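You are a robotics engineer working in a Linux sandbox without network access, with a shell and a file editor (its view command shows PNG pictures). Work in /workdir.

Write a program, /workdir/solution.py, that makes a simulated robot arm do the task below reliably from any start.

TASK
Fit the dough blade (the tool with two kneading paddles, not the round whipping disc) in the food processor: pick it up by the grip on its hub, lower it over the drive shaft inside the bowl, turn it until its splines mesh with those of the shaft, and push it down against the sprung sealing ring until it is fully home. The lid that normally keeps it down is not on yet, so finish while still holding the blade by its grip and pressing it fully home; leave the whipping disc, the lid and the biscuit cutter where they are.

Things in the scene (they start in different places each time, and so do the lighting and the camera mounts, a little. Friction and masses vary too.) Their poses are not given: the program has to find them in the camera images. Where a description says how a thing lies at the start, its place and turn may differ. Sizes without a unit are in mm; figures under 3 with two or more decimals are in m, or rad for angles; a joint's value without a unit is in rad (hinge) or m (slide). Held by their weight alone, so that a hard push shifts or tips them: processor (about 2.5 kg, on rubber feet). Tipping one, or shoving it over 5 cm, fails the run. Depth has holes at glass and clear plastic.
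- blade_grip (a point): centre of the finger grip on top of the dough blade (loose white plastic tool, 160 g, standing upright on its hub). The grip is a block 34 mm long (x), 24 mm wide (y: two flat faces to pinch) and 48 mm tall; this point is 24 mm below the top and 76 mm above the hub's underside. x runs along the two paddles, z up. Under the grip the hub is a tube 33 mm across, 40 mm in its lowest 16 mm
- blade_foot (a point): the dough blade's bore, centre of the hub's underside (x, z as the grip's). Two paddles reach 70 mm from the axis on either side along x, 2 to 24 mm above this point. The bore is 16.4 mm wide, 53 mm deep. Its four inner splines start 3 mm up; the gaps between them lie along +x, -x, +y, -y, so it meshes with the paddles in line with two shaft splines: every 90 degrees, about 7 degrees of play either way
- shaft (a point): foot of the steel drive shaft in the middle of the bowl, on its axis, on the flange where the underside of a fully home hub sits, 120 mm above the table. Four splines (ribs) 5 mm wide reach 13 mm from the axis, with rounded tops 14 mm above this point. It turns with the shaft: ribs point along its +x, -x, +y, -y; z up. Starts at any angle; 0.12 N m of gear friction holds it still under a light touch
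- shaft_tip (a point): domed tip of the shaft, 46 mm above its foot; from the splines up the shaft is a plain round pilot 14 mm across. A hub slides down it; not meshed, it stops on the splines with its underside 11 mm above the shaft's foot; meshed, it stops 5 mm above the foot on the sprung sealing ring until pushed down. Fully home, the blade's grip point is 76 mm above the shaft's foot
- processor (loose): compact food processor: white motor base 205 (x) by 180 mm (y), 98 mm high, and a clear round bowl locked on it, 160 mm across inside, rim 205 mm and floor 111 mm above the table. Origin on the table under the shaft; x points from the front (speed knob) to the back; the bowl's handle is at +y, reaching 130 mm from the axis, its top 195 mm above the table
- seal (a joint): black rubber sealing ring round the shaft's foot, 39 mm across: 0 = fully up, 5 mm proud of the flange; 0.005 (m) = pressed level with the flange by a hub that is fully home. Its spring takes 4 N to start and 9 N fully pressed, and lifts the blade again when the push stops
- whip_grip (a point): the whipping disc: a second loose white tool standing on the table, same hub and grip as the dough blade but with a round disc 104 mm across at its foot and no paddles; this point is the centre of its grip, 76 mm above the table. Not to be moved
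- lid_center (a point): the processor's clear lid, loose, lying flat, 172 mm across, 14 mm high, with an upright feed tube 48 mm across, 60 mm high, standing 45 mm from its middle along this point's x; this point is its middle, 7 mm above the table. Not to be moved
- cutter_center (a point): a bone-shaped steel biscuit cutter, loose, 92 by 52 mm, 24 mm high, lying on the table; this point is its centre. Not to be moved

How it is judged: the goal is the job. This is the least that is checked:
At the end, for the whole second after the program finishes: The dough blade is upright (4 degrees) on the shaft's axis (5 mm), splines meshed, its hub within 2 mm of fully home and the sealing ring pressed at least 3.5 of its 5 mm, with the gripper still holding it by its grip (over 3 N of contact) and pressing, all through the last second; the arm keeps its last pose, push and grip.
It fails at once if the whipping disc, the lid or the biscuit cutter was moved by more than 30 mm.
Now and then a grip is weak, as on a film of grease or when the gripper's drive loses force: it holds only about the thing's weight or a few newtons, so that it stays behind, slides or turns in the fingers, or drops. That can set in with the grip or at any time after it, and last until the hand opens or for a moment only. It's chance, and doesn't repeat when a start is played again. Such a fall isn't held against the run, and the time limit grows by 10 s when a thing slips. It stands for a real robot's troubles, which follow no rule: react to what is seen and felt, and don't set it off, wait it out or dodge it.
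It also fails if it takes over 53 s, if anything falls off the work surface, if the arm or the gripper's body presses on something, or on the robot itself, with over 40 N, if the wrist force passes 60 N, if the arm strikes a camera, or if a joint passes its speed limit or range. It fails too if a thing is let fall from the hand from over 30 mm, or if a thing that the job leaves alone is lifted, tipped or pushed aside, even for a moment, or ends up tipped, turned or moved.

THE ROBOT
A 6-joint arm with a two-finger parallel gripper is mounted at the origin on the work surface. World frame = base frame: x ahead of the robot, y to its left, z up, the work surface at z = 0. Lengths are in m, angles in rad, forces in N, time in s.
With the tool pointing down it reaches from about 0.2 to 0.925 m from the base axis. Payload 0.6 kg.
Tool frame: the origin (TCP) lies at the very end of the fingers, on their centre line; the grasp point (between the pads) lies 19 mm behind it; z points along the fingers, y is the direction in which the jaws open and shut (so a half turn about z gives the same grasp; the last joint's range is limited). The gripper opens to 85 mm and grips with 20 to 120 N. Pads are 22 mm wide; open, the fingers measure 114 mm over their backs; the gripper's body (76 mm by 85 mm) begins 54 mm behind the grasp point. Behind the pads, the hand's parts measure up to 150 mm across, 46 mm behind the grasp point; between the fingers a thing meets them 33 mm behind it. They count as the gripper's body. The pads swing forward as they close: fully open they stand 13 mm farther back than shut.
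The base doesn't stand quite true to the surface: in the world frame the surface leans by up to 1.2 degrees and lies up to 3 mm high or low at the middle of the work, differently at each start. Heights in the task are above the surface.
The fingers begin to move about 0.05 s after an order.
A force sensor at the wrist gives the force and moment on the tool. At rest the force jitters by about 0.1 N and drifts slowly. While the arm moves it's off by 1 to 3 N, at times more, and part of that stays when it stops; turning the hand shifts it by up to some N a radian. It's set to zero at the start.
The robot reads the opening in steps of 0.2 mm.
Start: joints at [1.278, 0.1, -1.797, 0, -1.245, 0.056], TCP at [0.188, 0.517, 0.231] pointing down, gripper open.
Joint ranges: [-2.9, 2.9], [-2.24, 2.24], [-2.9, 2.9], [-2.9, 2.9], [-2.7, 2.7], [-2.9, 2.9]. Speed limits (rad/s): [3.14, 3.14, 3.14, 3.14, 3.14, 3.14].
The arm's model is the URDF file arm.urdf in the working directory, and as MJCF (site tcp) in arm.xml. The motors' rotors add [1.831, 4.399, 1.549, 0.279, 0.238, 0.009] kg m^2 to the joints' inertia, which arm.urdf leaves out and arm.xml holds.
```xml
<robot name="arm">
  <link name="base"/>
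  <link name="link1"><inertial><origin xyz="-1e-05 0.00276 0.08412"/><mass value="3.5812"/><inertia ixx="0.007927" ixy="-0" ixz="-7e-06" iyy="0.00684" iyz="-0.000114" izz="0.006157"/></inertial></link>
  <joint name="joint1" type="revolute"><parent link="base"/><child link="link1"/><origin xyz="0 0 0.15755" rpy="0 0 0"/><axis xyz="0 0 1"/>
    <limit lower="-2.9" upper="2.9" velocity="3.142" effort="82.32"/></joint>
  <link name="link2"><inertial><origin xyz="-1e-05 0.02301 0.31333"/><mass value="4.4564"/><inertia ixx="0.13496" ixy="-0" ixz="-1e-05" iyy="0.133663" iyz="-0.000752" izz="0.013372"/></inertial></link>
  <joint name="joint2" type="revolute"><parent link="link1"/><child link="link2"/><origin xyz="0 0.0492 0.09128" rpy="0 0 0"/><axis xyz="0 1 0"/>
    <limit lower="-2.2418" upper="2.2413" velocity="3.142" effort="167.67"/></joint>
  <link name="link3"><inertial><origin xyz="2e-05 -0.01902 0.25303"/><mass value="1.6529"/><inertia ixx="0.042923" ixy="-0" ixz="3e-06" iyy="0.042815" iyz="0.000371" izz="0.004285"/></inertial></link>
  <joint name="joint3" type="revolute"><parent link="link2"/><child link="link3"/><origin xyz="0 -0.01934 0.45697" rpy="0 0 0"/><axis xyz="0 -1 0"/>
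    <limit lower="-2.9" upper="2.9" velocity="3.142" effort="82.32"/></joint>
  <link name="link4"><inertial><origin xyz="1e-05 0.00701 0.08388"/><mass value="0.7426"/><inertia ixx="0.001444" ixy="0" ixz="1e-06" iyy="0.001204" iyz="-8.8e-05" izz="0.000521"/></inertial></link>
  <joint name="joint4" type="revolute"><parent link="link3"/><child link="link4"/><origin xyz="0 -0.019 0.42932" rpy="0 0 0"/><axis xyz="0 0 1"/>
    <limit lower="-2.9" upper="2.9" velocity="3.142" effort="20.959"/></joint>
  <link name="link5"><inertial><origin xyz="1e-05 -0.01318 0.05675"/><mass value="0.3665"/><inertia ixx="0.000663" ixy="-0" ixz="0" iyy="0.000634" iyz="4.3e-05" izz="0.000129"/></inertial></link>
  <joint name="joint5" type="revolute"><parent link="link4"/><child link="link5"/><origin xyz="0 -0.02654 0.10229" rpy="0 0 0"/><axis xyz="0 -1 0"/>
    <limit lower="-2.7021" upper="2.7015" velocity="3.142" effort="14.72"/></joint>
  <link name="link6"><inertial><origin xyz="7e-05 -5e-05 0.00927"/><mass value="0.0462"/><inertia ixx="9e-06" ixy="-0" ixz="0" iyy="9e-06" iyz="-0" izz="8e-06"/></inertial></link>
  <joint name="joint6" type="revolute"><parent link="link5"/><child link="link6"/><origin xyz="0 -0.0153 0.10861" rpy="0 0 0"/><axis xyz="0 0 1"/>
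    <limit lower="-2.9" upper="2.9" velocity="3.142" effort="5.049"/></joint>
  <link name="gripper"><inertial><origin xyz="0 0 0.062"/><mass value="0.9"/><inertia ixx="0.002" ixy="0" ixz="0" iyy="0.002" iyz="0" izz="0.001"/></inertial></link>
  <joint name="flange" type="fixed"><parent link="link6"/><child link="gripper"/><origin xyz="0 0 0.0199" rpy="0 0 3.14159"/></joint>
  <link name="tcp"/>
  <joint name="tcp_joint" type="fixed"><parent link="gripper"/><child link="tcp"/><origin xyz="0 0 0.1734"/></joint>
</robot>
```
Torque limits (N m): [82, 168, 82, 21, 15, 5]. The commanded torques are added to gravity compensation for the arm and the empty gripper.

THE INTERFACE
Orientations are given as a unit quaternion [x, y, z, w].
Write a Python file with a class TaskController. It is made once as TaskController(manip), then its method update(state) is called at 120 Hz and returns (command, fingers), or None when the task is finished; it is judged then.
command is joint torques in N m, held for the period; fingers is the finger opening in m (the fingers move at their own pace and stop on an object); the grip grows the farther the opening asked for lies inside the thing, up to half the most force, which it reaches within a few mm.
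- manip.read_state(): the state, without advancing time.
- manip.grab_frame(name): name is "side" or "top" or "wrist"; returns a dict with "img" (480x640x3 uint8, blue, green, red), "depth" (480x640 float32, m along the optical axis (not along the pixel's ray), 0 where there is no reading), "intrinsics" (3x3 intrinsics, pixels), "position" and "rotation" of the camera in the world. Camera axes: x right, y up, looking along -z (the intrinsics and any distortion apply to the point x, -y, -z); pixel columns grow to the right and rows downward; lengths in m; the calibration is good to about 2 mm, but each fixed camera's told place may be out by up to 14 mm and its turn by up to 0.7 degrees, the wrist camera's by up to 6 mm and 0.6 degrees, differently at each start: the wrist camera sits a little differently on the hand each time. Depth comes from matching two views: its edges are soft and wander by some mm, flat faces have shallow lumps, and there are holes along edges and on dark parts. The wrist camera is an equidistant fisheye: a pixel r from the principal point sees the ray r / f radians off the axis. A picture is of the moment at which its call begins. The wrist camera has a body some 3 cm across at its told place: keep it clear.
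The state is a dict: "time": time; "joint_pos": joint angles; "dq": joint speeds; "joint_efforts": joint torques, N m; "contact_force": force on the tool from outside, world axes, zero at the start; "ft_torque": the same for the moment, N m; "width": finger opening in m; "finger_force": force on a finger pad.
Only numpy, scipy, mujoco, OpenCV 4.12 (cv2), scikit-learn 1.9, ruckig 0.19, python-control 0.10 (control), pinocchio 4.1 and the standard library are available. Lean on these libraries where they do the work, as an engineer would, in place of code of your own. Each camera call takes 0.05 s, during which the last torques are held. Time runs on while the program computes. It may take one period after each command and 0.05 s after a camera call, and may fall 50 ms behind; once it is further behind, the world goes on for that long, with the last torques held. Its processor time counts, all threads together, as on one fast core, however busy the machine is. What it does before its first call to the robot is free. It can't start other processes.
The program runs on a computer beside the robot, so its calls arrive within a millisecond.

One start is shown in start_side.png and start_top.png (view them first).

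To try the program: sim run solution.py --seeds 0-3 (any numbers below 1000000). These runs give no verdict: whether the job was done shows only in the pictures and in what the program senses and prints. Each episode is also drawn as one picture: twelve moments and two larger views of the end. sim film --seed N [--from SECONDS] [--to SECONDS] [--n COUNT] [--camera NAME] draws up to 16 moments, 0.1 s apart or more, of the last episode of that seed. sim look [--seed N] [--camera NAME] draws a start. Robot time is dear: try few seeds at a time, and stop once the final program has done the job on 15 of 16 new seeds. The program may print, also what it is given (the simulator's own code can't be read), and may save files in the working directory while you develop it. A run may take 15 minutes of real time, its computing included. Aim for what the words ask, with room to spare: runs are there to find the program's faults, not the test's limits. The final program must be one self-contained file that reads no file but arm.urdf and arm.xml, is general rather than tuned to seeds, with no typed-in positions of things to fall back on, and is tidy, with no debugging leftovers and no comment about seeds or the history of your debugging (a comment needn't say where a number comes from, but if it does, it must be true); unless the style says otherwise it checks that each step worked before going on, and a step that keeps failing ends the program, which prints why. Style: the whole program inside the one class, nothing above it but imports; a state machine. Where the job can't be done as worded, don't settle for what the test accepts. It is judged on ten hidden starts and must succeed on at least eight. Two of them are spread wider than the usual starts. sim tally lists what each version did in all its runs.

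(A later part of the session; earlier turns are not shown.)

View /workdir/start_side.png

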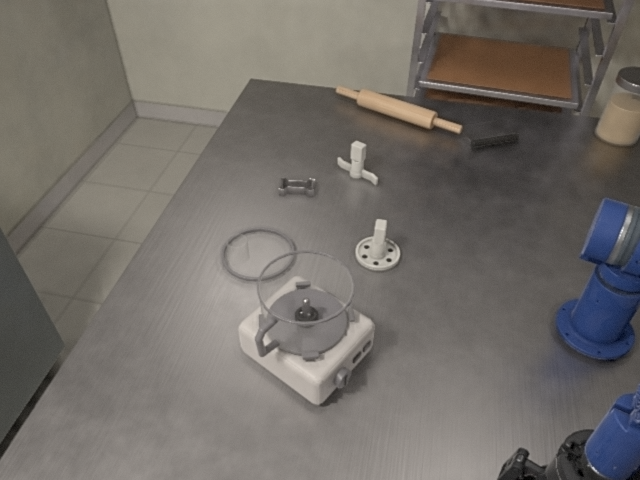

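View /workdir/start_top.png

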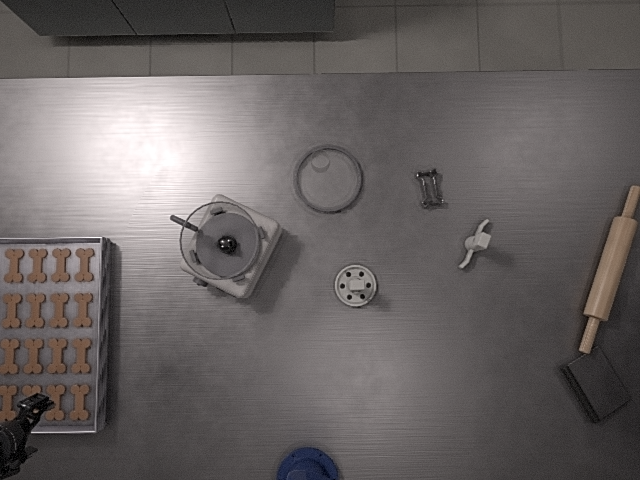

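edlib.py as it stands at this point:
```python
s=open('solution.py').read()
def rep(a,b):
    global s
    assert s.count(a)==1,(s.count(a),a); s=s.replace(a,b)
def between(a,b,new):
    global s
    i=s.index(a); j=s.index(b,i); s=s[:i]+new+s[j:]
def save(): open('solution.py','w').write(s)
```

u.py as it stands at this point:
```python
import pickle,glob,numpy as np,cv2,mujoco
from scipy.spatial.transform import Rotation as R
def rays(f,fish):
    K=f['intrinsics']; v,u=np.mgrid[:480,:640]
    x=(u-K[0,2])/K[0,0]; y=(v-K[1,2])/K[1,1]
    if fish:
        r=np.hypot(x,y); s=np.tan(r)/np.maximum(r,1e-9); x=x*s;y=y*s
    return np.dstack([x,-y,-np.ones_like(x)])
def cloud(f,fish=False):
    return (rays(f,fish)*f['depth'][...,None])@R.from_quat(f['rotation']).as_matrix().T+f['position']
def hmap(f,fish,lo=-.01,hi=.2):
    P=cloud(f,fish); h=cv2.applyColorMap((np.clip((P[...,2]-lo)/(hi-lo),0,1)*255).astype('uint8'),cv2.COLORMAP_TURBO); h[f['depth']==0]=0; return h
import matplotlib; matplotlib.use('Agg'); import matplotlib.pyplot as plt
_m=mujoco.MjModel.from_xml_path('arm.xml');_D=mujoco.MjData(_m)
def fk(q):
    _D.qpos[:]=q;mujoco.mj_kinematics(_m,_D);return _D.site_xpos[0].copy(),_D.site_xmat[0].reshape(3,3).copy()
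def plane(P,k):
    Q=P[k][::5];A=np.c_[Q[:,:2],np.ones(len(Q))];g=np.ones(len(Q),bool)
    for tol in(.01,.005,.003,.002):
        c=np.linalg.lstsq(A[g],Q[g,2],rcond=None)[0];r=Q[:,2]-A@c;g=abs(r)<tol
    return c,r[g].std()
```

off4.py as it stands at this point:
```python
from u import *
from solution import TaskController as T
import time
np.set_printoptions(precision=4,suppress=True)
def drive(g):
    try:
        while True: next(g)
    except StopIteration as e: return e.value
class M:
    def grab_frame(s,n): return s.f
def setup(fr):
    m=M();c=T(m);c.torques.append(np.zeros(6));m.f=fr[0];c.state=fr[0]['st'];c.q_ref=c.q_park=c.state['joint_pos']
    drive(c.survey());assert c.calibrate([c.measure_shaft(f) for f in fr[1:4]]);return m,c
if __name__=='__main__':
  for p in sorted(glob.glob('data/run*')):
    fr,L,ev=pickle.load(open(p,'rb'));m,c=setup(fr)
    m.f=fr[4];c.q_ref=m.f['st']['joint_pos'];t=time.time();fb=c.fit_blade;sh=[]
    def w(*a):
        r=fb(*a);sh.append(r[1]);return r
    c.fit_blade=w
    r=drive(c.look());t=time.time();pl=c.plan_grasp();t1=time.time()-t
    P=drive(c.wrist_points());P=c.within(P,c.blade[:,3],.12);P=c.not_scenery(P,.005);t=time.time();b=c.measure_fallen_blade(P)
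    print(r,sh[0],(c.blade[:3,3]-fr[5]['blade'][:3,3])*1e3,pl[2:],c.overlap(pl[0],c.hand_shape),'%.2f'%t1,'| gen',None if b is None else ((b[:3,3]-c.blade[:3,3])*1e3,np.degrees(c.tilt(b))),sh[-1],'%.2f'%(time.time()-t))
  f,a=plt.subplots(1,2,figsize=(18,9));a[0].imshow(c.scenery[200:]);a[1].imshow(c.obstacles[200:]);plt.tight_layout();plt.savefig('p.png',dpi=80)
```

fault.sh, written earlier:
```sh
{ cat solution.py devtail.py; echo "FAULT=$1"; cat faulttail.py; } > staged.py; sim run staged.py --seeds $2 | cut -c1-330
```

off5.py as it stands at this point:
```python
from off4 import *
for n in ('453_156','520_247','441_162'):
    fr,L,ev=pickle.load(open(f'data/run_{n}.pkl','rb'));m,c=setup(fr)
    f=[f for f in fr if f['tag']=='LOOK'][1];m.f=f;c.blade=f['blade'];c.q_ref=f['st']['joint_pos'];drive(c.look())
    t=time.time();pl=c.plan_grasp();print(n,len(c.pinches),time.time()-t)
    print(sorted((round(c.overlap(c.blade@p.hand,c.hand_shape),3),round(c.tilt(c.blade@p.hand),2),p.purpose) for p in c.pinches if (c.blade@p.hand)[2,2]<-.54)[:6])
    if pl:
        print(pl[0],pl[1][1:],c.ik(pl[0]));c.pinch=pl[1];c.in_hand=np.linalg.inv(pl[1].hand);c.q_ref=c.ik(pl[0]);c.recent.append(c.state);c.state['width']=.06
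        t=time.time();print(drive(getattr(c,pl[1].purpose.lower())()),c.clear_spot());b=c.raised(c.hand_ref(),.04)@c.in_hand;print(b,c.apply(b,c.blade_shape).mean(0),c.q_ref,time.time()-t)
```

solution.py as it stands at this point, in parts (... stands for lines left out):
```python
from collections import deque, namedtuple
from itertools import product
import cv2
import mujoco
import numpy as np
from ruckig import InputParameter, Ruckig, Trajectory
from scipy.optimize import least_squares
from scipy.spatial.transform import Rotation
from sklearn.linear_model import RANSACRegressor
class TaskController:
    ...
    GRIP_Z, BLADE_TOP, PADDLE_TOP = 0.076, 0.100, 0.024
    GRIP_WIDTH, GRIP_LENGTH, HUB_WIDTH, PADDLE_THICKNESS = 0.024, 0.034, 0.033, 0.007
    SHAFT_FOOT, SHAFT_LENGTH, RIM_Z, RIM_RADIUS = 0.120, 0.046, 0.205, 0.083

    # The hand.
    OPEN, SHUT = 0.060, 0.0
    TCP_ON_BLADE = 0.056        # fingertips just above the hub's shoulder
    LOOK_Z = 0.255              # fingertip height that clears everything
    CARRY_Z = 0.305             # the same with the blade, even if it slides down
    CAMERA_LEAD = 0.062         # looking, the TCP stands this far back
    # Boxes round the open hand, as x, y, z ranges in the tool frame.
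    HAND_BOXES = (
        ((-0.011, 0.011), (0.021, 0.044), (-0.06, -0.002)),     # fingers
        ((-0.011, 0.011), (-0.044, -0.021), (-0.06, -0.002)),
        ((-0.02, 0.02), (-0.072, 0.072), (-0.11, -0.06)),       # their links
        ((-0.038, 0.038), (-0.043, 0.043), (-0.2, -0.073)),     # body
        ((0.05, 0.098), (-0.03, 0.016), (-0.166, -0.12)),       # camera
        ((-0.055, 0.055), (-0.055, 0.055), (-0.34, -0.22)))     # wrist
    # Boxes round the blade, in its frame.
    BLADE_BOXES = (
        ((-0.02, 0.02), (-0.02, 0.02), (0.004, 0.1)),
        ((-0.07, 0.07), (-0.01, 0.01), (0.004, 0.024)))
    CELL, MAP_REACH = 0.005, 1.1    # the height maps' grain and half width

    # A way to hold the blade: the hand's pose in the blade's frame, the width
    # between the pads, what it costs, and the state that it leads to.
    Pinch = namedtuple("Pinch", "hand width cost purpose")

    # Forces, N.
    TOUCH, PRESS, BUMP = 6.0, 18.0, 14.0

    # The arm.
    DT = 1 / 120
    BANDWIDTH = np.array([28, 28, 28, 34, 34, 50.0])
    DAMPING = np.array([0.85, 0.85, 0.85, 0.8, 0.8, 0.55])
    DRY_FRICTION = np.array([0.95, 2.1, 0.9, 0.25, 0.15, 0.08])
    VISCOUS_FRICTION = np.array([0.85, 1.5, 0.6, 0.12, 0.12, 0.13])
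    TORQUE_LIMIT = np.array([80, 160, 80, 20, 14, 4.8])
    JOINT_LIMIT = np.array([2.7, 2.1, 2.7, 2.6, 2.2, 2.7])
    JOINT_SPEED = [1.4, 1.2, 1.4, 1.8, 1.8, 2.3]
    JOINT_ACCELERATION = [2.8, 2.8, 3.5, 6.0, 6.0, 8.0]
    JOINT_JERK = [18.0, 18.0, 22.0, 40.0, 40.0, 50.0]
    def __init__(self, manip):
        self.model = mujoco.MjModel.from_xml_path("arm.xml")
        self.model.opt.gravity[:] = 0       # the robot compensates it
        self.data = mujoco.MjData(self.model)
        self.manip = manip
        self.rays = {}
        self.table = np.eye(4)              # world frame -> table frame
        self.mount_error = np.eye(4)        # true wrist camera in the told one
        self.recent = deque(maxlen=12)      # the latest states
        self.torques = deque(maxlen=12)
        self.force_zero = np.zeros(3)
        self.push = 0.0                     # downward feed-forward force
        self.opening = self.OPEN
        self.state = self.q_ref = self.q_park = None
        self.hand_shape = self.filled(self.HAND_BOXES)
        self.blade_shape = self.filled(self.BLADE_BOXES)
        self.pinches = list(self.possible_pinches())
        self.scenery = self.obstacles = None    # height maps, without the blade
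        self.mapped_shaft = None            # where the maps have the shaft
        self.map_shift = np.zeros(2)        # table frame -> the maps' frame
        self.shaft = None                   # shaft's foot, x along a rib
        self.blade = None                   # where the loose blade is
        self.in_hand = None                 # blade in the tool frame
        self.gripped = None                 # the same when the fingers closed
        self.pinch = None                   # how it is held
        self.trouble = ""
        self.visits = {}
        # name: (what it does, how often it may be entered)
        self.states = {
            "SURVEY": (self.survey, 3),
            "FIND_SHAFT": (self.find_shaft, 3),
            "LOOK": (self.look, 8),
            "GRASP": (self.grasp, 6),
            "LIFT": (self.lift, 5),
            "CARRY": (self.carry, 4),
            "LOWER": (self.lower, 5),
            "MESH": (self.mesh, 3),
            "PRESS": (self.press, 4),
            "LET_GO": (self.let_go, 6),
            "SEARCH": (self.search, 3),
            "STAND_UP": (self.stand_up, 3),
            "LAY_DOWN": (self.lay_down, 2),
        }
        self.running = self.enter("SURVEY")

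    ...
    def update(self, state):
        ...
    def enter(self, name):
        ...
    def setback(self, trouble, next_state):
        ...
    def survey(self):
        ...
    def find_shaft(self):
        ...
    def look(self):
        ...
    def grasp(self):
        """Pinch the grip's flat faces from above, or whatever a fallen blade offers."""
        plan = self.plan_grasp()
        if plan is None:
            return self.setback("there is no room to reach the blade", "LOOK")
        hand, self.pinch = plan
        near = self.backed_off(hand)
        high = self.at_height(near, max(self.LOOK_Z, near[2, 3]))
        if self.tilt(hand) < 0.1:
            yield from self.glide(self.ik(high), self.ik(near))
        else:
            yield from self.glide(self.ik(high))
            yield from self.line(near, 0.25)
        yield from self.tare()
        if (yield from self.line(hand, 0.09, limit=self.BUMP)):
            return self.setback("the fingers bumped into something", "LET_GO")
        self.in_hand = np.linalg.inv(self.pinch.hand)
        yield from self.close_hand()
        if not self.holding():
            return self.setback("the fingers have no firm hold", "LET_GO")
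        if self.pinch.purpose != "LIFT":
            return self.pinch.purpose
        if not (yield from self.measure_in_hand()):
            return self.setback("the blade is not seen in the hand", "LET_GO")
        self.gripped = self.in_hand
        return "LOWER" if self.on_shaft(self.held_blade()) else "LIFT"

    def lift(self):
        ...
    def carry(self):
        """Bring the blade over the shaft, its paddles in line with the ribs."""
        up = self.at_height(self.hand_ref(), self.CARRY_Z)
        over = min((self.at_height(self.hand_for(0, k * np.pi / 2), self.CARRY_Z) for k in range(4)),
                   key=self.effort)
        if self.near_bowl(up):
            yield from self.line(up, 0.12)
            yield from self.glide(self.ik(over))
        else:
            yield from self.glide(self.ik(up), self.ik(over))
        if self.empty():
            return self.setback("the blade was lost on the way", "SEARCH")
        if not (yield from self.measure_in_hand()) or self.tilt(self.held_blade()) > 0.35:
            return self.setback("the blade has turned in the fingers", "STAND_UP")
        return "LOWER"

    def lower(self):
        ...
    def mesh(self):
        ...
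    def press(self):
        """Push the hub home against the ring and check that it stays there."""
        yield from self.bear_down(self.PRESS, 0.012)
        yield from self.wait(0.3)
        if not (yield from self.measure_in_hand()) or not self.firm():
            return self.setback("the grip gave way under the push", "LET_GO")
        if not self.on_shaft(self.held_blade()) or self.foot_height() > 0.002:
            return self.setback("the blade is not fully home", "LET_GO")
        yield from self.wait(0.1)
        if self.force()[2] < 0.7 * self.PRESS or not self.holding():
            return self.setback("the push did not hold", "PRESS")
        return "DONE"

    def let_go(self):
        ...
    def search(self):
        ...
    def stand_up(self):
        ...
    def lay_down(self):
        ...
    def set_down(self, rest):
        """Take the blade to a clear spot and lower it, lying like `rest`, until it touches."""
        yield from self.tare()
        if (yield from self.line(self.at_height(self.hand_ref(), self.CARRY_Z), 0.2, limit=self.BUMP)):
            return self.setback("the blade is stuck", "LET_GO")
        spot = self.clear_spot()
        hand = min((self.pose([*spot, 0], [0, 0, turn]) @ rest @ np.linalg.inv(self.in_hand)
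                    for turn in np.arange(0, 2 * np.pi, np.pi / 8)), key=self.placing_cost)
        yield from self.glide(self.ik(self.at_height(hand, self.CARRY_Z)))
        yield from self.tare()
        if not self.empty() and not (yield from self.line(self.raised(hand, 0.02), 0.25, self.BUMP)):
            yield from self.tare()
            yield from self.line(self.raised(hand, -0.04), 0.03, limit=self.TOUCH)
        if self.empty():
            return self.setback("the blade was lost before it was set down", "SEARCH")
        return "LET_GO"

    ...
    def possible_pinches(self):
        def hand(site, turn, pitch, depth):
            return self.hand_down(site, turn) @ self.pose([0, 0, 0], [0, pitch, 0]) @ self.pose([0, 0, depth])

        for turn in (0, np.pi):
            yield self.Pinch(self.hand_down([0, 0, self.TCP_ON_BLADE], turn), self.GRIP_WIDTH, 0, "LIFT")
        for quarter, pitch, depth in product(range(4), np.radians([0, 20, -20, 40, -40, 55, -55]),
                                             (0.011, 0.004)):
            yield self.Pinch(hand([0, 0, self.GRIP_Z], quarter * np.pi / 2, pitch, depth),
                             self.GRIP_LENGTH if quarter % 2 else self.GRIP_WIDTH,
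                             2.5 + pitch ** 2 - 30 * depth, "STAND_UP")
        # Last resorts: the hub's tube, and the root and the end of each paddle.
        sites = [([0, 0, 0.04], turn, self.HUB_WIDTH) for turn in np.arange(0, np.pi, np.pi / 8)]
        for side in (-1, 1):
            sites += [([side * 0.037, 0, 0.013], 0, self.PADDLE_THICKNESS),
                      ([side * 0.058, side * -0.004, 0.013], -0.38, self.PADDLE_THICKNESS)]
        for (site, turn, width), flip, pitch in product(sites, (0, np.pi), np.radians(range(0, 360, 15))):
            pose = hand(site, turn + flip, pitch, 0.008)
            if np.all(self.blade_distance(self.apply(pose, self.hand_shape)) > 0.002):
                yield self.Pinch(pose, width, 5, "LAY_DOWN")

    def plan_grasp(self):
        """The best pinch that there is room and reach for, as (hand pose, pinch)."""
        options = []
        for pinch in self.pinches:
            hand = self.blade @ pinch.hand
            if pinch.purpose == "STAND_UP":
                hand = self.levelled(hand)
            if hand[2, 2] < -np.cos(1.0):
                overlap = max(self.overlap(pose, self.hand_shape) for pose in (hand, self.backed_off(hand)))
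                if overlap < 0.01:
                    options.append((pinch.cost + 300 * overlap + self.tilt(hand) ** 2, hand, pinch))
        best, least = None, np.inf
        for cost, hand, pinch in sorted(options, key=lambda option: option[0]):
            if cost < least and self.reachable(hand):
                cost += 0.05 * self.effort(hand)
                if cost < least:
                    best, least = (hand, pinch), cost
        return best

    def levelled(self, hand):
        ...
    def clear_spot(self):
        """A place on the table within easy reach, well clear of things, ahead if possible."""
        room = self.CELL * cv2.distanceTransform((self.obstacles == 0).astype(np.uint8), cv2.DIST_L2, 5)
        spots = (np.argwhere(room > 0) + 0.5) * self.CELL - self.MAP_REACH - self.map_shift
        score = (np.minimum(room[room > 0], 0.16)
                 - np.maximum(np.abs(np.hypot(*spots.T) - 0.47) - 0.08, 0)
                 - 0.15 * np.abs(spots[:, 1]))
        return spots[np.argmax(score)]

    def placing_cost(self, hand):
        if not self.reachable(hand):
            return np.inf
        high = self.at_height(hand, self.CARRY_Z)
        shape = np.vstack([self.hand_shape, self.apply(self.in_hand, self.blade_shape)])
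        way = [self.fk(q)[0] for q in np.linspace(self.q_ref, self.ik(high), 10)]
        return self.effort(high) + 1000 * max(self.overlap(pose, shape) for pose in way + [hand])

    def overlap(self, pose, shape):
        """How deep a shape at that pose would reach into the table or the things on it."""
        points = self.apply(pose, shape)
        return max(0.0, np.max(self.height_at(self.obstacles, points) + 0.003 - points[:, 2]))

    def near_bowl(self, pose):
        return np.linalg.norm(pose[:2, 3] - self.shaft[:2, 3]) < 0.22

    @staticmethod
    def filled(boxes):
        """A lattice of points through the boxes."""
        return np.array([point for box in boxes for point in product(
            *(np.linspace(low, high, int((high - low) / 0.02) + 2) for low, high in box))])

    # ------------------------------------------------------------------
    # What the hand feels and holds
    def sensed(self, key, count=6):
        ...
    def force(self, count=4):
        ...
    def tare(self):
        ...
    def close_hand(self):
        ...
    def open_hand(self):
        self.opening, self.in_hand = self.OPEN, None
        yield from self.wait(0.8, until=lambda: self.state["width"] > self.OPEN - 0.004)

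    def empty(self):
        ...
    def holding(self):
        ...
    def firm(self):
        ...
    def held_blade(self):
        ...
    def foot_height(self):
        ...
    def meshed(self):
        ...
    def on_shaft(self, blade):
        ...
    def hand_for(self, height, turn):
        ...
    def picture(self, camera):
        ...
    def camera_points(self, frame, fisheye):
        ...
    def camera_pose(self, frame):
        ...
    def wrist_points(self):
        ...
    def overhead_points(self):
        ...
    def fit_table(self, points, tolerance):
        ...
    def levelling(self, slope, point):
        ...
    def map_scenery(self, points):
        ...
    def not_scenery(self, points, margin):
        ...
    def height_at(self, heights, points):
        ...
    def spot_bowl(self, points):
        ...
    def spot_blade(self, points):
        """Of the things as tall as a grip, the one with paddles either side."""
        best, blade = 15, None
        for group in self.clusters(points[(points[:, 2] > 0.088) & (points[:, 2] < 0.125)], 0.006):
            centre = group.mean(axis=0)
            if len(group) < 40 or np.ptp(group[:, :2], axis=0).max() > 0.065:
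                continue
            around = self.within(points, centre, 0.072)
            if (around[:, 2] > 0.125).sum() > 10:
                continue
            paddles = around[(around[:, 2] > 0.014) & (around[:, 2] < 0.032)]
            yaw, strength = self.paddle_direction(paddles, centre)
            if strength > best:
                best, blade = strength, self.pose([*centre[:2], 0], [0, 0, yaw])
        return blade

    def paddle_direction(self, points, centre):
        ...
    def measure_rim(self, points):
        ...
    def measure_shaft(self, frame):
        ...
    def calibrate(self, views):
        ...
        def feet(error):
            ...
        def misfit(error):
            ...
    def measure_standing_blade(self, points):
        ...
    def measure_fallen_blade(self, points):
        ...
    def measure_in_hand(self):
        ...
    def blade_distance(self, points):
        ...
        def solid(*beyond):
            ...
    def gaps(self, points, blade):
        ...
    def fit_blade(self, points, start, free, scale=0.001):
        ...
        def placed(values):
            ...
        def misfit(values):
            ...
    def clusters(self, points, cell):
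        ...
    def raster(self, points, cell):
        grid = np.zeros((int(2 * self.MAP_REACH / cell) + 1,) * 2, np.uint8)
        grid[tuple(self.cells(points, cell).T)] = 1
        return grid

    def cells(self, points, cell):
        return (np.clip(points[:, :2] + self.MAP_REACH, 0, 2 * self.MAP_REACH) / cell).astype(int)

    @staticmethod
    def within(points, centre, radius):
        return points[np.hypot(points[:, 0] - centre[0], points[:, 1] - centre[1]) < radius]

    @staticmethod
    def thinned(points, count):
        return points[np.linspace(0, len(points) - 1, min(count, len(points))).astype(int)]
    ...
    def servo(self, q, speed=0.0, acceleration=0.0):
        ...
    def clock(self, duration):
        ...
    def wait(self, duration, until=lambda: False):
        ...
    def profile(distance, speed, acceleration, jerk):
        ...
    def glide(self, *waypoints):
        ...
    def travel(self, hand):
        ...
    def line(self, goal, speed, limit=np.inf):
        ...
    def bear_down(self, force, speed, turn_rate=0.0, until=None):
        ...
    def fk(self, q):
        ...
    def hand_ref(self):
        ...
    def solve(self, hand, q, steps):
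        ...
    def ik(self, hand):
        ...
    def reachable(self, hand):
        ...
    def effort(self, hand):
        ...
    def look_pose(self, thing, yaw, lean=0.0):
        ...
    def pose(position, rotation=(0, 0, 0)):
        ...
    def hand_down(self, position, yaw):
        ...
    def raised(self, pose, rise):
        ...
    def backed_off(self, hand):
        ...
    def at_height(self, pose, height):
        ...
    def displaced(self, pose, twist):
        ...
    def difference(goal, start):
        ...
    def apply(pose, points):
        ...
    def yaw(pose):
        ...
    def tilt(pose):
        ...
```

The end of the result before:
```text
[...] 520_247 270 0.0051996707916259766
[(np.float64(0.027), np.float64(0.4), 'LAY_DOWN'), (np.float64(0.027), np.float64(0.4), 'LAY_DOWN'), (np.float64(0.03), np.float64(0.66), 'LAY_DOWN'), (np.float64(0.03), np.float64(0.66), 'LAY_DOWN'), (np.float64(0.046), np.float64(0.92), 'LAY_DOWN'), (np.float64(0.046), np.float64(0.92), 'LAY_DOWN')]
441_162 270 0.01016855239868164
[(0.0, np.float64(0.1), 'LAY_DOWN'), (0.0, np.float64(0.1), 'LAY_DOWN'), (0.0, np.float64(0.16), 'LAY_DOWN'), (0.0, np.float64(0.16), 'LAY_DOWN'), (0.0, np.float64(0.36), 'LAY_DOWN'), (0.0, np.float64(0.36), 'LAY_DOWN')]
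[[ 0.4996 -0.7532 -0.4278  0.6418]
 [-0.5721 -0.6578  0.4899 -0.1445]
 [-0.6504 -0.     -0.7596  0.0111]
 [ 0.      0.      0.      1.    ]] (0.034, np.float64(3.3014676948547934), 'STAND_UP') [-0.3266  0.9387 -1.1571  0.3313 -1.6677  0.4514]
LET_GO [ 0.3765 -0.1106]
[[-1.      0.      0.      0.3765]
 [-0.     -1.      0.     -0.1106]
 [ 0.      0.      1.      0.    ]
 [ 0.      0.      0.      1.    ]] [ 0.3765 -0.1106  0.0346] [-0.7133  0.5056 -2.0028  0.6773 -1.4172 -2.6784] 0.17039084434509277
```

```bash
cd /workdir; python - <<'E'
from edlib import *
rep("0.16)\n                 - np.maximum(np.abs(np.hypot(*spots.T) - 0.47) - 0.08, 0)","0.15)\n                 - np.maximum(np.abs(np.hypot(*spots.T) - 0.53) - 0.07, 0)")
save()
E
sh fault.sh "{'CARRY':(1.15,1.35,.028)}" 12; sim film --seed 12 --from 15 --to 44 --n 16 --camera side
```

```text
seed 12: ran (19.75 s, 1.14 s of it while the program computed)
  peaks (forces smoothed over 0.04 s; joint_speed as a share of its limit): {'wrist_N': 5.73, 'joint_speed': 0.69}
  printed:
    cal [ 0.04 -0.98 -4.  ] [ 0.13 -0.36  0.05] res 0.06 ribs [-43.25 -43.66 -43.08] shaft [0.45 0.16] blade [ 0.61 -0.3 ]
      9.0 GRASP True sh 1.00 ih [-0.14  0.   56.11] sw 0.0 rel [ 160.14 -473.09 -119.66] F [0.39 0.03 2.84] w 23.4 ff 59
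      9.7 LIFT True sh 1.00 ih [-0.1   0.   56.24] sw 0.0 rel [ 159.53 -472.88 -105.59] F [ 0.18 -0.26 -2.21] w 23.4 ff 59
    11.6 s: the blade was lost on the way; going to SEARCH.
    14.9 s: there is no room to reach the blade; going to LOOK.
    16.2 s: there is no room to reach the blade; going to LOOK.
    16.7 s: there is no room to reach the blade; going to LOOK.
    17.2 s: there is no room to reach the blade; going to LOOK.
    17.7 s: there is no room to reach the blade; going to LOOK.
    Giving up after 6 tries of GRASP: there is no room to reach the blade.
    run_453_156.pkl SURVEY@0.0 FIND_SHAFT@0.0 LOOK@4.7 GRASP@6.2 LIFT@9.0 CARRY@9.7 SEARCH@11.6 LOOK@13.4 GRASP@14.9 LOOK@14.9 GRASP@16.2 LOOK@16.2 GRASP@16.7 LOOK@16.7 GRASP@17.2 LOOK@17.2 GRASP@17.7 LOOK@17.7 GRASP@18.2
seed 12 drawn, picture: /workdir/pics/film_21_12.png
1 run
picture: /workdir/pics/part_2_12.png
```

```bash
cd /workdir; python off5.py | head -3; python -c "
from u import *
np.set_printoptions(precision=3,suppress=True)
fr,L,ev=pickle.load(open(f'data/run_453_156.pkl','rb'));f=fr[-1];cv2.imwrite('m.png',np.hstack([f['img'],hmap(f,True,0,.25)]));b=f['blade'].copy();b[:3,3]-=f['shaft'][:3,3];print(b)"
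```

View /workdir/m.png

```text
453_156 270 0.005430698394775391
[(np.float64(0.016), np.float64(0.37), 'LAY_DOWN'), (np.float64(0.016), np.float64(0.37), 'LAY_DOWN'), (np.float64(0.018), np.float64(0.43), 'LAY_DOWN'), (np.float64(0.018), np.float64(0.43), 'LAY_DOWN'), (np.float64(0.019), np.float64(0.48), 'LAY_DOWN'), (np.float64(0.019), np.float64(0.48), 'LAY_DOWN')]
520_247 270 0.005356550216674805
[[ 0.272  0.707 -0.653  0.06 ]
 [ 0.722  0.298  0.624 -0.012]
 [ 0.636 -0.641 -0.429  0.052]
 [ 0.     0.     0.     1.   ]]
```

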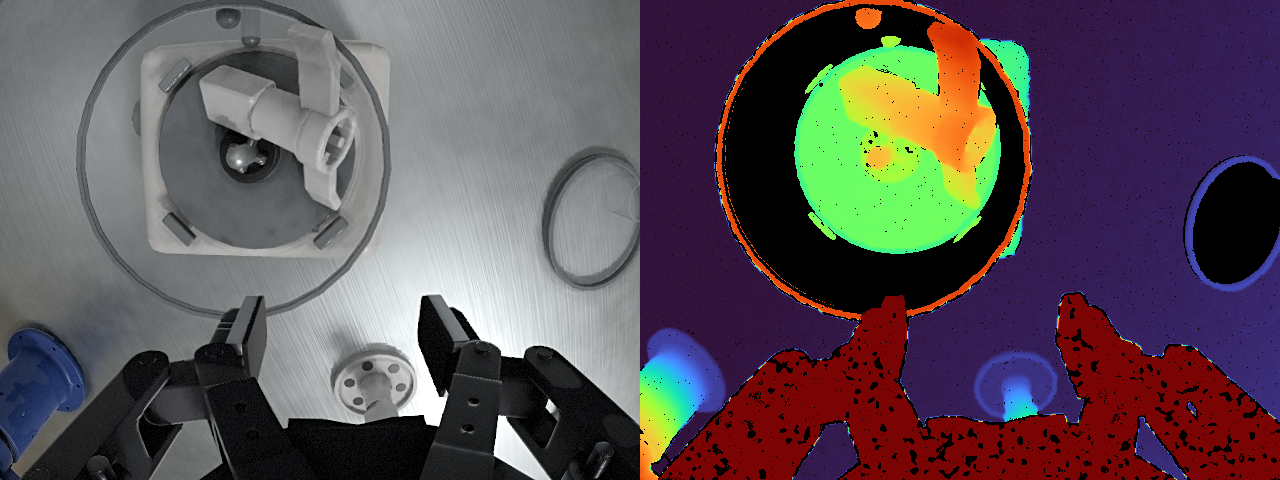

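```bash
cd /workdir; cp data/run_453_156.pkl data/keep_453.pkl; python - <<'E'
from edlib import *
between("    # Boxes round the open hand","        ((-0.02, 0.02), (-0.072","""    # Boxes round the hand behind its fingers, as x, y, z ranges in the tool frame.
    HAND_BOXES = (
""")
rep("# their links","# finger links")
rep('''    # A way to hold the blade: the hand's pose in the blade's frame, the width
    # between the pads, what it costs, and the state that it leads to.
    Pinch = namedtuple("Pinch", "hand width cost purpose")''','''    # A way to hold the blade: the hand's pose in the blade's frame, the width of the
    # part pinched, the opening to come in with, its cost, and the state that it leads to.
    Pinch = namedtuple("Pinch", "hand width opening cost purpose")''')
rep("        self.hand_shape = self.filled(self.HAND_BOXES)\n","        self.hand_shapes = {}\n")
rep("""self.GRIP_WIDTH, 0, "LIFT")""","""self.GRIP_WIDTH,
                             self.OPEN, 0, "LIFT")""")
rep("""self.GRIP_WIDTH,
                             2.5 +""","""self.GRIP_WIDTH,
                             self.OPEN, 2.5 +""")
rep("""            if np.all(self.blade_distance(self.apply(pose, self.hand_shape)) > 0.002):
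                yield self.Pinch(pose, width, 5, "LAY_DOWN")""","""            opening = width + 0.014
            if self.blade_distance(self.apply(pose, self.hand_shape(opening))).min() > 0.002:
                yield self.Pinch(pose, width, opening, 5, "LAY_DOWN")""")
rep("""                overlap = max(self.overlap(pose, self.hand_shape) for""","""                shape = self.hand_shape(pinch.opening)
                overlap = max(self.overlap(pose, shape) for""")
rep("np.vstack([self.hand_shape, ","np.vstack([self.hand_shape(self.OPEN), ")
rep("    @staticmethod\n    def filled(",'''    def hand_shape(self, opening):
        """Points through the hand, in the tool frame, at that finger opening."""
        if opening not in self.hand_shapes:
            inner, outer = opening / 2, opening / 2 + 0.014
            fingers = (((-0.011, 0.011), (inner, outer), (-0.06, -0.002)),
                       ((-0.011, 0.011), (-outer, -inner), (-0.06, -0.002)))
            self.hand_shapes[opening] = self.filled(fingers + self.HAND_BOXES)
        return self.hand_shapes[opening]

    @staticmethod
    def filled(''')
rep("""        hand, self.pinch = plan
""","""        hand, self.pinch = plan
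        self.opening = self.pinch.opening
""")
rep("""        self.opening, self.in_hand = self.OPEN, None
        yield from self.wait(0.8, until=lambda: self.state["width"] > self.OPEN - 0.004)""","""        self.opening, self.in_hand = self.pinch.opening if self.pinch else self.OPEN, None
        yield from self.wait(0.8, until=lambda: self.state["width"] > self.opening - 0.002)""")
save()
E
sed -i 's/c.hand_shape)/c.hand_shape(p.opening))/' off5.py; python off5.py
```

```text
453_156 304 0.005553007125854492
[(np.float64(0.016), np.float64(0.59), 'LAY_DOWN'), (np.float64(0.016), np.float64(0.59), 'LAY_DOWN'), (np.float64(0.017), np.float64(0.37), 'LAY_DOWN'), (np.float64(0.017), np.float64(0.37), 'LAY_DOWN'), (np.float64(0.018), np.float64(0.81), 'LAY_DOWN'), (np.float64(0.018), np.float64(0.81), 'LAY_DOWN')]
520_247 304 0.005229473114013672
[(np.float64(0.026), np.float64(0.68), 'LAY_DOWN'), (np.float64(0.026), np.float64(0.68), 'LAY_DOWN'), (np.float64(0.028), np.float64(0.48), 'LAY_DOWN'), (np.float64(0.028), np.float64(0.48), 'LAY_DOWN'), (np.float64(0.029), np.float64(0.4), 'LAY_DOWN'), (np.float64(0.029), np.float64(0.4), 'LAY_DOWN')]
441_162 304 0.01186680793762207
[(0.0, np.float64(0.1), 'LAY_DOWN'), (0.0, np.float64(0.1), 'LAY_DOWN'), (0.0, np.float64(0.16), 'LAY_DOWN'), (0.0, np.float64(0.16), 'LAY_DOWN'), (0.0, np.float64(0.36), 'LAY_DOWN'), (0.0, np.float64(0.36), 'LAY_DOWN')]
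[[ 0.4996 -0.7532 -0.4278  0.6418]
 [-0.5721 -0.6578  0.4899 -0.1445]
 [-0.6504 -0.     -0.7596  0.0111]
 [ 0.      0.      0.      1.    ]] (0.034, 0.06, np.float64(3.3014676948547934), 'STAND_UP') [-0.3266  0.9387 -1.1571  0.3313 -1.6677  0.4514]
LET_GO [ 0.5215 -0.1156]
[[-0.9239  0.3827  0.      0.5215]
 [-0.3827 -0.9239  0.     -0.1156]
 [ 0.      0.      1.      0.    ]
 [ 0.      0.      0.      1.    ]] [ 0.5215 -0.1156  0.0346] [-0.4707  0.7714 -1.527   0.5613 -1.6453 -2.6366] 0.19083714485168457
```

```bash
cd /workdir; python - <<'E'
from edlib import *
rep("""        return max(0.0, np.max(self.height_at(self.obstacles, points) + 0.003 - points[:, 2]))""",
"""        radius = np.linalg.norm(points[:, :2] - self.shaft[:2, 3], axis=1)
        ground = np.select([radius < 0.012, radius < self.RIM_RADIUS - 0.005],
                           [self.SHAFT_FOOT + self.SHAFT_LENGTH, self.SHAFT_FOOT],
                           self.height_at(self.obstacles, points))
        return max(0.0, np.max(ground + 0.003 - points[:, 2]))""")
save()
E
python off5.py
```

```text
453_156 304 0.01074671745300293
[(np.float64(0.016), np.float64(0.59), 'LAY_DOWN'), (np.float64(0.016), np.float64(0.59), 'LAY_DOWN'), (np.float64(0.017), np.float64(0.37), 'LAY_DOWN'), (np.float64(0.017), np.float64(0.37), 'LAY_DOWN'), (np.float64(0.018), np.float64(0.81), 'LAY_DOWN'), (np.float64(0.018), np.float64(0.81), 'LAY_DOWN')]
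520_247 304 0.010166645050048828
[(np.float64(0.026), np.float64(0.68), 'LAY_DOWN'), (np.float64(0.026), np.float64(0.68), 'LAY_DOWN'), (np.float64(0.026), np.float64(0.98), 'LAY_DOWN'), (np.float64(0.026), np.float64(0.98), 'LAY_DOWN'), (np.float64(0.028), np.float64(0.48), 'LAY_DOWN'), (np.float64(0.028), np.float64(0.48), 'LAY_DOWN')]
441_162 304 0.016912221908569336
[(0.0, np.float64(0.1), 'LAY_DOWN'), (0.0, np.float64(0.1), 'LAY_DOWN'), (0.0, np.float64(0.16), 'LAY_DOWN'), (0.0, np.float64(0.16), 'LAY_DOWN'), (0.0, np.float64(0.36), 'LAY_DOWN'), (0.0, np.float64(0.36), 'LAY_DOWN')]
[[ 0.4996 -0.7532 -0.4278  0.6418]
 [-0.5721 -0.6578  0.4899 -0.1445]
 [-0.6504 -0.     -0.7596  0.0111]
 [ 0.      0.      0.      1.    ]] (0.034, 0.06, np.float64(3.3014676948547934), 'STAND_UP') [-0.3266  0.9387 -1.1571  0.3313 -1.6677  0.4514]
LET_GO [ 0.5215 -0.1156]
[[-0.9239  0.3827  0.      0.5215]
 [-0.3827 -0.9239  0.     -0.1156]
 [ 0.      0.      1.      0.    ]
 [ 0.      0.      0.      1.    ]] [ 0.5215 -0.1156  0.0346] [-0.4707  0.7714 -1.527   0.5613 -1.6453 -2.6366] 0.20008349418640137
```

```bash
cd /workdir; cat > off6.py <<'E'
from off4 import *
for n in ('453_156','520_247'):
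    fr,L,ev=pickle.load(open(f'data/run_{n}.pkl','rb'));m,c=setup(fr)
    f=[f for f in fr if f['tag']=='LOOK'][1];m.f=f;c.blade=f['blade'];c.q_ref=f['st']['joint_pos'];drive(c.look())
    for roll in (0,.3,-.3):
      o=[]
      for p in c.pinches:
        h=c.blade@p.hand@c.pose([0,0,0],[roll,0,0])
        if h[2,2]<-.54:o.append((c.overlap(h,c.hand_shape(p.opening)),h,p))
      o.sort(key=lambda x:x[0])
      for v,h,p in o[:5:2]:
        S=c.hand_shape(p.opening);i=np.argmax([c.overlap(h,s[None]) for s in S]);w=c.apply(h,S[i])
        print(n,roll,round(v,3),round(c.tilt(h),2),p.width,p.hand[:3,3],'pt',S[i],np.linalg.norm(w[:2]-c.shaft[:2,3]).round(3),w[2].round(3))
E
python off6.py
```

```text
453_156 0 0.016 0.59 0.007 [-0.0506  0.001   0.013 ] pt [ 0.011   0.0105 -0.002 ] 0.079 0.192
453_156 0 0.017 0.37 0.007 [-0.0516  0.0014  0.017 ] pt [-0.011  -0.0245 -0.002 ] 0.094 0.191
453_156 0 0.018 0.81 0.007 [-0.0508  0.0011  0.0109] pt [-0.011  -0.0105 -0.002 ] 0.079 0.19
453_156 0.3 0.009 0.08 0.007 [-0.0516  0.0014  0.017 ] pt [ 0.011  -0.0105 -0.002 ] 0.083 0.199
453_156 0.3 0.012 0.21 0.007 [-0.0508  0.0011  0.0151] pt [-0.011  -0.0245 -0.002 ] 0.094 0.196
453_156 0.3 0.014 0.54 0.007 [-0.0543  0.0025  0.0199] pt [ 0.011  -0.0105 -0.002 ] 0.081 0.194
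453_156 -0.3 0.009 0.08 0.007 [-0.0516  0.0014  0.017 ] pt [-0.011   0.0105 -0.002 ] 0.083 0.199
453_156 -0.3 0.012 0.21 0.007 [-0.0508  0.0011  0.0151] pt [ 0.011   0.0245 -0.002 ] 0.094 0.196
453_156 -0.3 0.014 0.54 0.007 [-0.0543  0.0025  0.0199] pt [-0.011   0.0105 -0.002 ] 0.081 0.194
520_247 0 0.026 0.68 0.007 [0.0313 0.     0.0187] pt [ 0.011   0.0245 -0.0213] 0.08 0.182
520_247 0 0.026 0.98 0.007 [0.0349 0.     0.0207] pt [ 0.      0.0245 -0.0213] 0.079 0.182
520_247 0 0.028 0.48 0.033 [-0.0074 -0.0031  0.04  ] pt [-0.02   0.054 -0.06 ] 0.096 0.176
520_247 0.3 0.011 0.59 0.007 [0.033  0.     0.0199] pt [ 0.011  -0.0245 -0.0213] 0.08 0.197
520_247 0.3 0.016 0.42 0.007 [0.0313 0.     0.0187] pt [-0.011  -0.0245 -0.0213] 0.078 0.192
520_247 0.3 0.024 0.69 0.007 [ 0.0543 -0.0025  0.0199] pt [ 0.     -0.0245 -0.002 ] 0.08 0.184
520_247 -0.3 0.011 0.59 0.007 [0.033  0.     0.0199] pt [-0.011   0.0245 -0.0213] 0.08 0.197
520_247 -0.3 0.016 0.42 0.007 [0.0313 0.     0.0187] pt [ 0.011   0.0245 -0.0213] 0.078 0.192
520_247 -0.3 0.024 0.69 0.007 [ 0.0543 -0.0025  0.0199] pt [ 0.      0.0245 -0.002 ] 0.08 0.184
```

```bash
cd /workdir; sh fault.sh "{'CARRY':(1.25,1.45,.028)}" 15 | grep -v ' sh '; sh fault.sh "{'CARRY':(0.95,1.15,.028)}" 16| grep -v ' sh '; sh fault.sh "{'CARRY':(0.45,0.65,.028)}" 17| grep -v ' sh '
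```

```text
seed 15: ran (51.43 s, 0.4 s of it while the program computed)
  peaks (forces smoothed over 0.04 s; joint_speed as a share of its limit): {'wrist_N': 18.56, 'joint_speed': 0.7}
  printed:
    cal [ 5.19 -1.08 -3.49] [ 0.58 -0.31  0.02] res 0.05 ribs [7.73 9.02 8.45] shaft [0.51 0.27] blade [ 0.53 -0.24]
    11.4 s: the blade was lost on the way; going to SEARCH.
    Done: the blade is meshed, held and pressed home.
    run_511_272.pkl SURVEY@0.0 FIND_SHAFT@0.0 LOOK@4.6 GRASP@6.1 LIFT@8.9 CARRY@9.5 SEARCH@11.4 LOOK@13.3 GRASP@14.7 LAY_DOWN@17.4 LET_GO@22.7 LOOK@23.6 GRASP@25.4 STAND_UP@29.8 LET_GO@36.4 LOOK@37.5 GRASP@39.7 LIFT@42.5 CARRY@43.2 LOWER@44.8 PRESS@48.9 DONE@50.1
seed 15 drawn, picture: /workdir/pics/film_22_15.png
1 run
seed 16: ran (20.96 s, 1.07 s of it while the program computed)
  peaks (forces smoothed over 0.04 s; joint_speed as a share of its limit): {'wrist_N': 5.24, 'joint_speed': 0.69}
  printed:
    cal [ 1.7   3.56 -2.15] [0.22 0.08 0.11] res 0.05 ribs [7.16 7.39 6.65] shaft [0.58 0.09] blade [ 0.54 -0.38]
    11.5 s: the blade was lost on the way; going to SEARCH.
    15.4 s: there is no room to reach the blade; going to LOOK.
    16.9 s: there is no room to reach the blade; going to LOOK.
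    17.6 s: there is no room to reach the blade; going to LOOK.
    18.1 s: there is no room to reach the blade; going to LOOK.
    18.8 s: there is no room to reach the blade; going to LOOK.
    Giving up after 6 tries of GRASP: there is no room to reach the blade.
    run_576_091.pkl SURVEY@0.0 FIND_SHAFT@0.0 LOOK@4.8 GRASP@6.3 LIFT@9.0 CARRY@9.6 SEARCH@11.5 LOOK@13.5 GRASP@15.4 LOOK@15.4 GRASP@16.9 LOOK@16.9 GRASP@17.6 LOOK@17.6 GRASP@18.1 LOOK@18.1 GRASP@18.8 LOOK@18.8 GRASP@19.4
seed 16 drawn, picture: /workdir/pics/film_23_16.png
1 run
seed 17: ran (41.42 s, 0.23 s of it while the program computed)
  peaks (forces smoothed over 0.04 s; joint_speed as a share of its limit): {'wrist_N': 19.33, 'joint_speed': 0.7}
  printed:
    cal [ 1.59 -2.32 -4.61] [0.06 0.12 0.31] res 0.05 ribs [33.56 36.03 35.67] shaft [0.67 0.13] blade [ 0.44 -0.22]
    11.5 s: the blade was lost on the way; going to SEARCH.
    Done: the blade is meshed, held and pressed home.
    run_671_129.pkl SURVEY@0.0 FIND_SHAFT@0.0 LOOK@4.8 GRASP@6.2 LIFT@9.1 CARRY@9.7 SEARCH@11.5 LOOK@13.5 GRASP@15.8 STAND_UP@20.1 LET_GO@26.8 LOOK@27.9 GRASP@29.8 LIFT@32.5 CARRY@33.2 LOWER@34.8 PRESS@38.8 DONE@40.1
seed 17 drawn, picture: /workdir/pics/film_24_17.png
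1 run
```

```bash
cd /workdir; python -c "
from u import *
np.set_printoptions(precision=3,suppress=True)
fr,L,ev=pickle.load(open(f'data/run_576_091.pkl','rb'));f=fr[-1];b=f['blade'].copy();b[:3,3]-=f['shaft'][:3,3];print(b)
g=[x for x in pickle.load(open(f'data/run_511_272.pkl','rb'))[0] if x['tag']=='LOOK']
cv2.imwrite('m.png',np.vstack([np.hstack([f['img'],hmap(f,True,0,.25)]),np.hstack([g[1]['img'],g[2]['img']])]))"; sim tally | tail -5
```

View /workdir/m.png

```text
[[-0.12  -0.1   -0.988  0.043]
 [-0.993  0.007  0.12  -0.253]
 [-0.005  0.995 -0.1   -0.099]
 [ 0.     0.     0.     1.   ]]
version 10, staged.py: 1 runs, on seeds 12; peak wrist force 6 N, highest fall 14 mm, largest shift of a thing to be left alone 0 mm
version 11, staged.py: 1 runs, on seeds 15; peak wrist force 19 N, highest fall 9 mm, largest shift of a thing to be left alone 0 mm
version 12, staged.py: 1 runs, on seeds 16; peak wrist force 5 N, highest fall 115 mm, largest shift of a thing to be left alone 53 mm
version 13, staged.py: 1 runs, on seeds 17; peak wrist force 19 N, highest fall 174 mm, largest shift of a thing to be left alone 0 mm
The program as it stands hasn't run.
```

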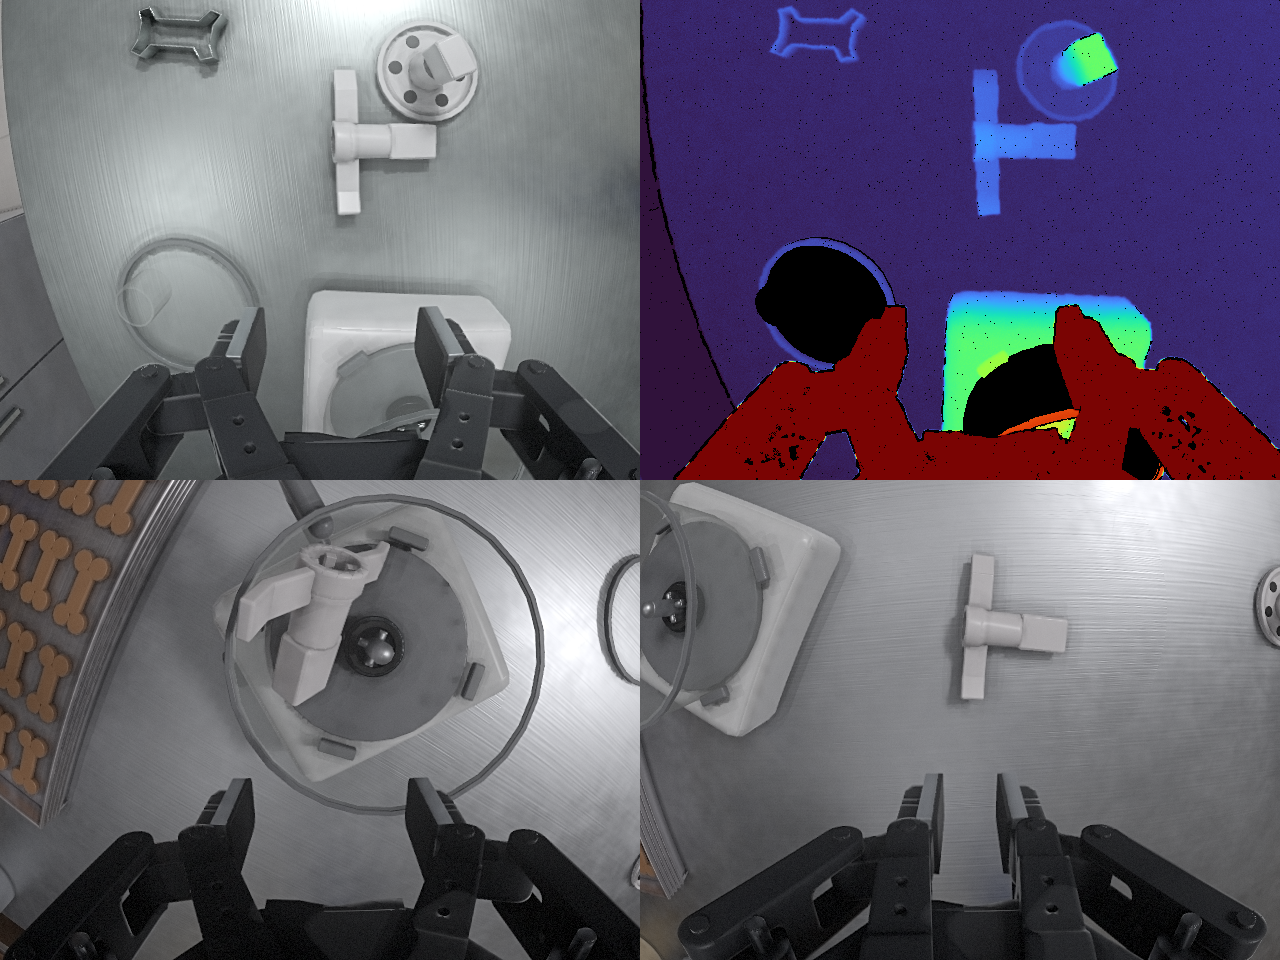

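```bash
cd /workdir; python - <<'E'
from edlib import *
rep("self.foot_height() > 0.002:","self.foot_height() > 0.0025:")
rep("""            yield from self.line(up, 0.12)
""","""            if (yield from self.line(up, 0.12, limit=self.BUMP)):
                return self.setback("the blade is stuck", "LET_GO")
""")
rep("""key=self.placing_cost)
""","""key=self.placing_cost)
        if not self.reachable(hand):
            yield from self.line(self.at_height(self.hand_ref(), 0.005), 0.06, limit=self.TOUCH)
            return self.setback("the arm cannot turn the blade that way", "LET_GO")
""")
rep("""            if (around[:, 2] > 0.125).sum() > 10:
""","""            if np.median(around[:, 2]) > 0.01:
""")
rep('''"""Of the things as tall as a grip, the one with paddles either side."""''','''"""Of the free-standing things as tall as a grip, the one with paddles either side."""''')
save()
E
cat > off7.py <<'E'
from off4 import *
for p in sorted(glob.glob('data/run*')):
    fr,L,ev=pickle.load(open(p,'rb'));m=M();c=T(m);c.torques.append(np.zeros(6));m.f=fr[0]
    P=drive(c.overhead_points());v=[];pd=c.paddle_direction
    def w(*a):
        r=pd(*a);v.append(round(r[1]));return r
    c.paddle_direction=w;b=c.spot_blade(P);e=dict(map(reversed,ev[::-1]))
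    k=(L[:,0]>1)&(L[:,0]<e['GRASP']);k2=(L[:,0]>e['CARRY']+.8)&(L[:,0]<e['CARRY']+1.7)
    print(p,v,((b[:2,3]-fr[5]['blade'][:2,3])*1e3).round(),((c.spot_bowl(P)-fr[5]['shaft'][:2,3])*1e3).round(),L[k,23].min().round(3),L[k2,23].min().round(3),'tray',np.median(P[(P[:,1]>.5)&(P[:,1]<.6)&(abs(P[:,0]-.4)<.1),2]).round(3))
# clearance of the joint-space paths over a wide spread of layouts
rng=np.random.default_rng(0);c=T(M());q0=np.array([1.278,.1,-1.797,0,-1.245,.056]);lo=[];bad=0;car=[]
sh=c.hand_shape(.06)
for i in range(150):
    s=np.array([rng.uniform(.3,.78),rng.uniform(-.1,.42)]);b=np.array([rng.uniform(.28,.75),rng.uniform(-.55,.1)])
    if np.linalg.norm(s-b)<.22 or max(np.hypot(*s),np.hypot(*b))>.88: continue
    c.shaft=c.pose([*s,.12],[0,0,rng.uniform(-.8,.8)]);c.blade=c.pose([*b,0],[0,0,rng.uniform(-1.6,1.6)]);c.q_ref=q0;Q=[]
    c.servo=lambda q,*a:(setattr(c,'q_ref',q),Q.append(q))
    o=np.arctan2(s[1],s[0])
    for a,l in((np.pi/2,0),(0,.4),(-np.pi/2,0)):
        h=c.look_pose(c.shaft,o+a,l);drive(c.travel(h));bad+=np.abs(c.difference(h,c.hand_ref())).max()>1e-4
    drive(c.travel(min([c.look_pose(c.blade,c.yaw(c.blade)+t) for t in(0,np.pi)],key=c.effort)))
    lo.append(min(c.apply(c.fk(q)[0],sh)[:,2].min() for q in Q[60::6]));bad+=np.abs(Q).max()>2.75
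    c.obstacles=np.zeros((441,441));pl=c.plan_grasp()
    if pl is None or pl[1].purpose!='LIFT': print('no grasp',b);continue
    c.in_hand=np.linalg.inv(pl[1].hand);c.q_ref=c.ik(c.raised(pl[0],.015));Q.clear();c.opening=.06
    g=c.carry();c.measure_in_hand=lambda:iter(());c.setback=lambda *a:0;drive(g);bad+=np.abs(Q).max()>2.75
    W=np.vstack([c.apply(c.fk(q)[0]@c.in_hand,c.blade_shape) for q in Q[::4]]);car.append(W[np.linalg.norm(W[:,:2]-s,axis=1)<.135,2].min())
print(len(lo),bad,min(lo),np.sort(car)[:5])
E
python off7.py
```

```text
data/run_431_108.pkl [83, 7] [10.  2.] [11.  2.] 0.254 0.291 tray 0.044
data/run_441_162.pkl [77, 13] [-15.   3.] [-19.   3.] 0.254 0.305 tray 0.045
data/run_453_156.pkl [21, 8, 82] [-3. 13.] [-3. 13.] 0.254 0.305 tray 0.044
data/run_470_288.pkl [75, 23] [-4. 12.] [-8. 14.] 0.254 0.305 tray 0.044
data/run_490_145.pkl [24, 81] [13.  8.] [15. 13.] 0.254 0.305 tray 0.044
data/run_511_272.pkl [22, 107] [-2.  6.] [-1.  9.] 0.252 0.304 tray 0.044
data/run_520_247.pkl [5, 96] [13. 11.] [14. 10.] 0.252 0.305 tray 0.043
data/run_521_274.pkl [27, 86] [ 1. -6.] [ 5. -4.] 0.254 0.29 tray 0.045
data/run_528_206.pkl [93, 8] [-8.  6.] [-2.  8.] 0.253 0.29 tray 0.045
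data/run_538_304.pkl [98, 25] [-1.  0.] [4. 2.] 0.249 0.291 tray 0.045
data/run_539_205.pkl [72, 27, 22] [-2. -4.] [-1.  1.] 0.25 0.291 tray 0.045
data/run_558_143.pkl [12, 93] [-0. -6.] [-0. -6.] 0.254 0.29 tray 0.045
data/run_565_238.pkl [5, 96] [ 0. -1.] [-4. -1.] 0.249 0.29 tray 0.045
data/run_576_091.pkl [87, 5] [-8. -5.] [-6. -5.] 0.253 0.305 tray 0.045
data/run_599_222.pkl [4, 88] [6. 1.] [10.  4.] 0.249 0.29 tray 0.044
data/run_638_087.pkl [78, 7] [-2.  5.] [8. 2.] 0.253 0.305 tray 0.044
data/run_663_248.pkl [6, 97] [-7. 21.] [-2. 21.] 0.254 0.291 tray 0.043
data/run_671_129.pkl [91, 23] [-16.  13.] [-13.   8.] 0.25 0.305 tray 0.043
123 0 0.24796508384353072 [0.253 0.253 0.253 0.253 0.253]
```

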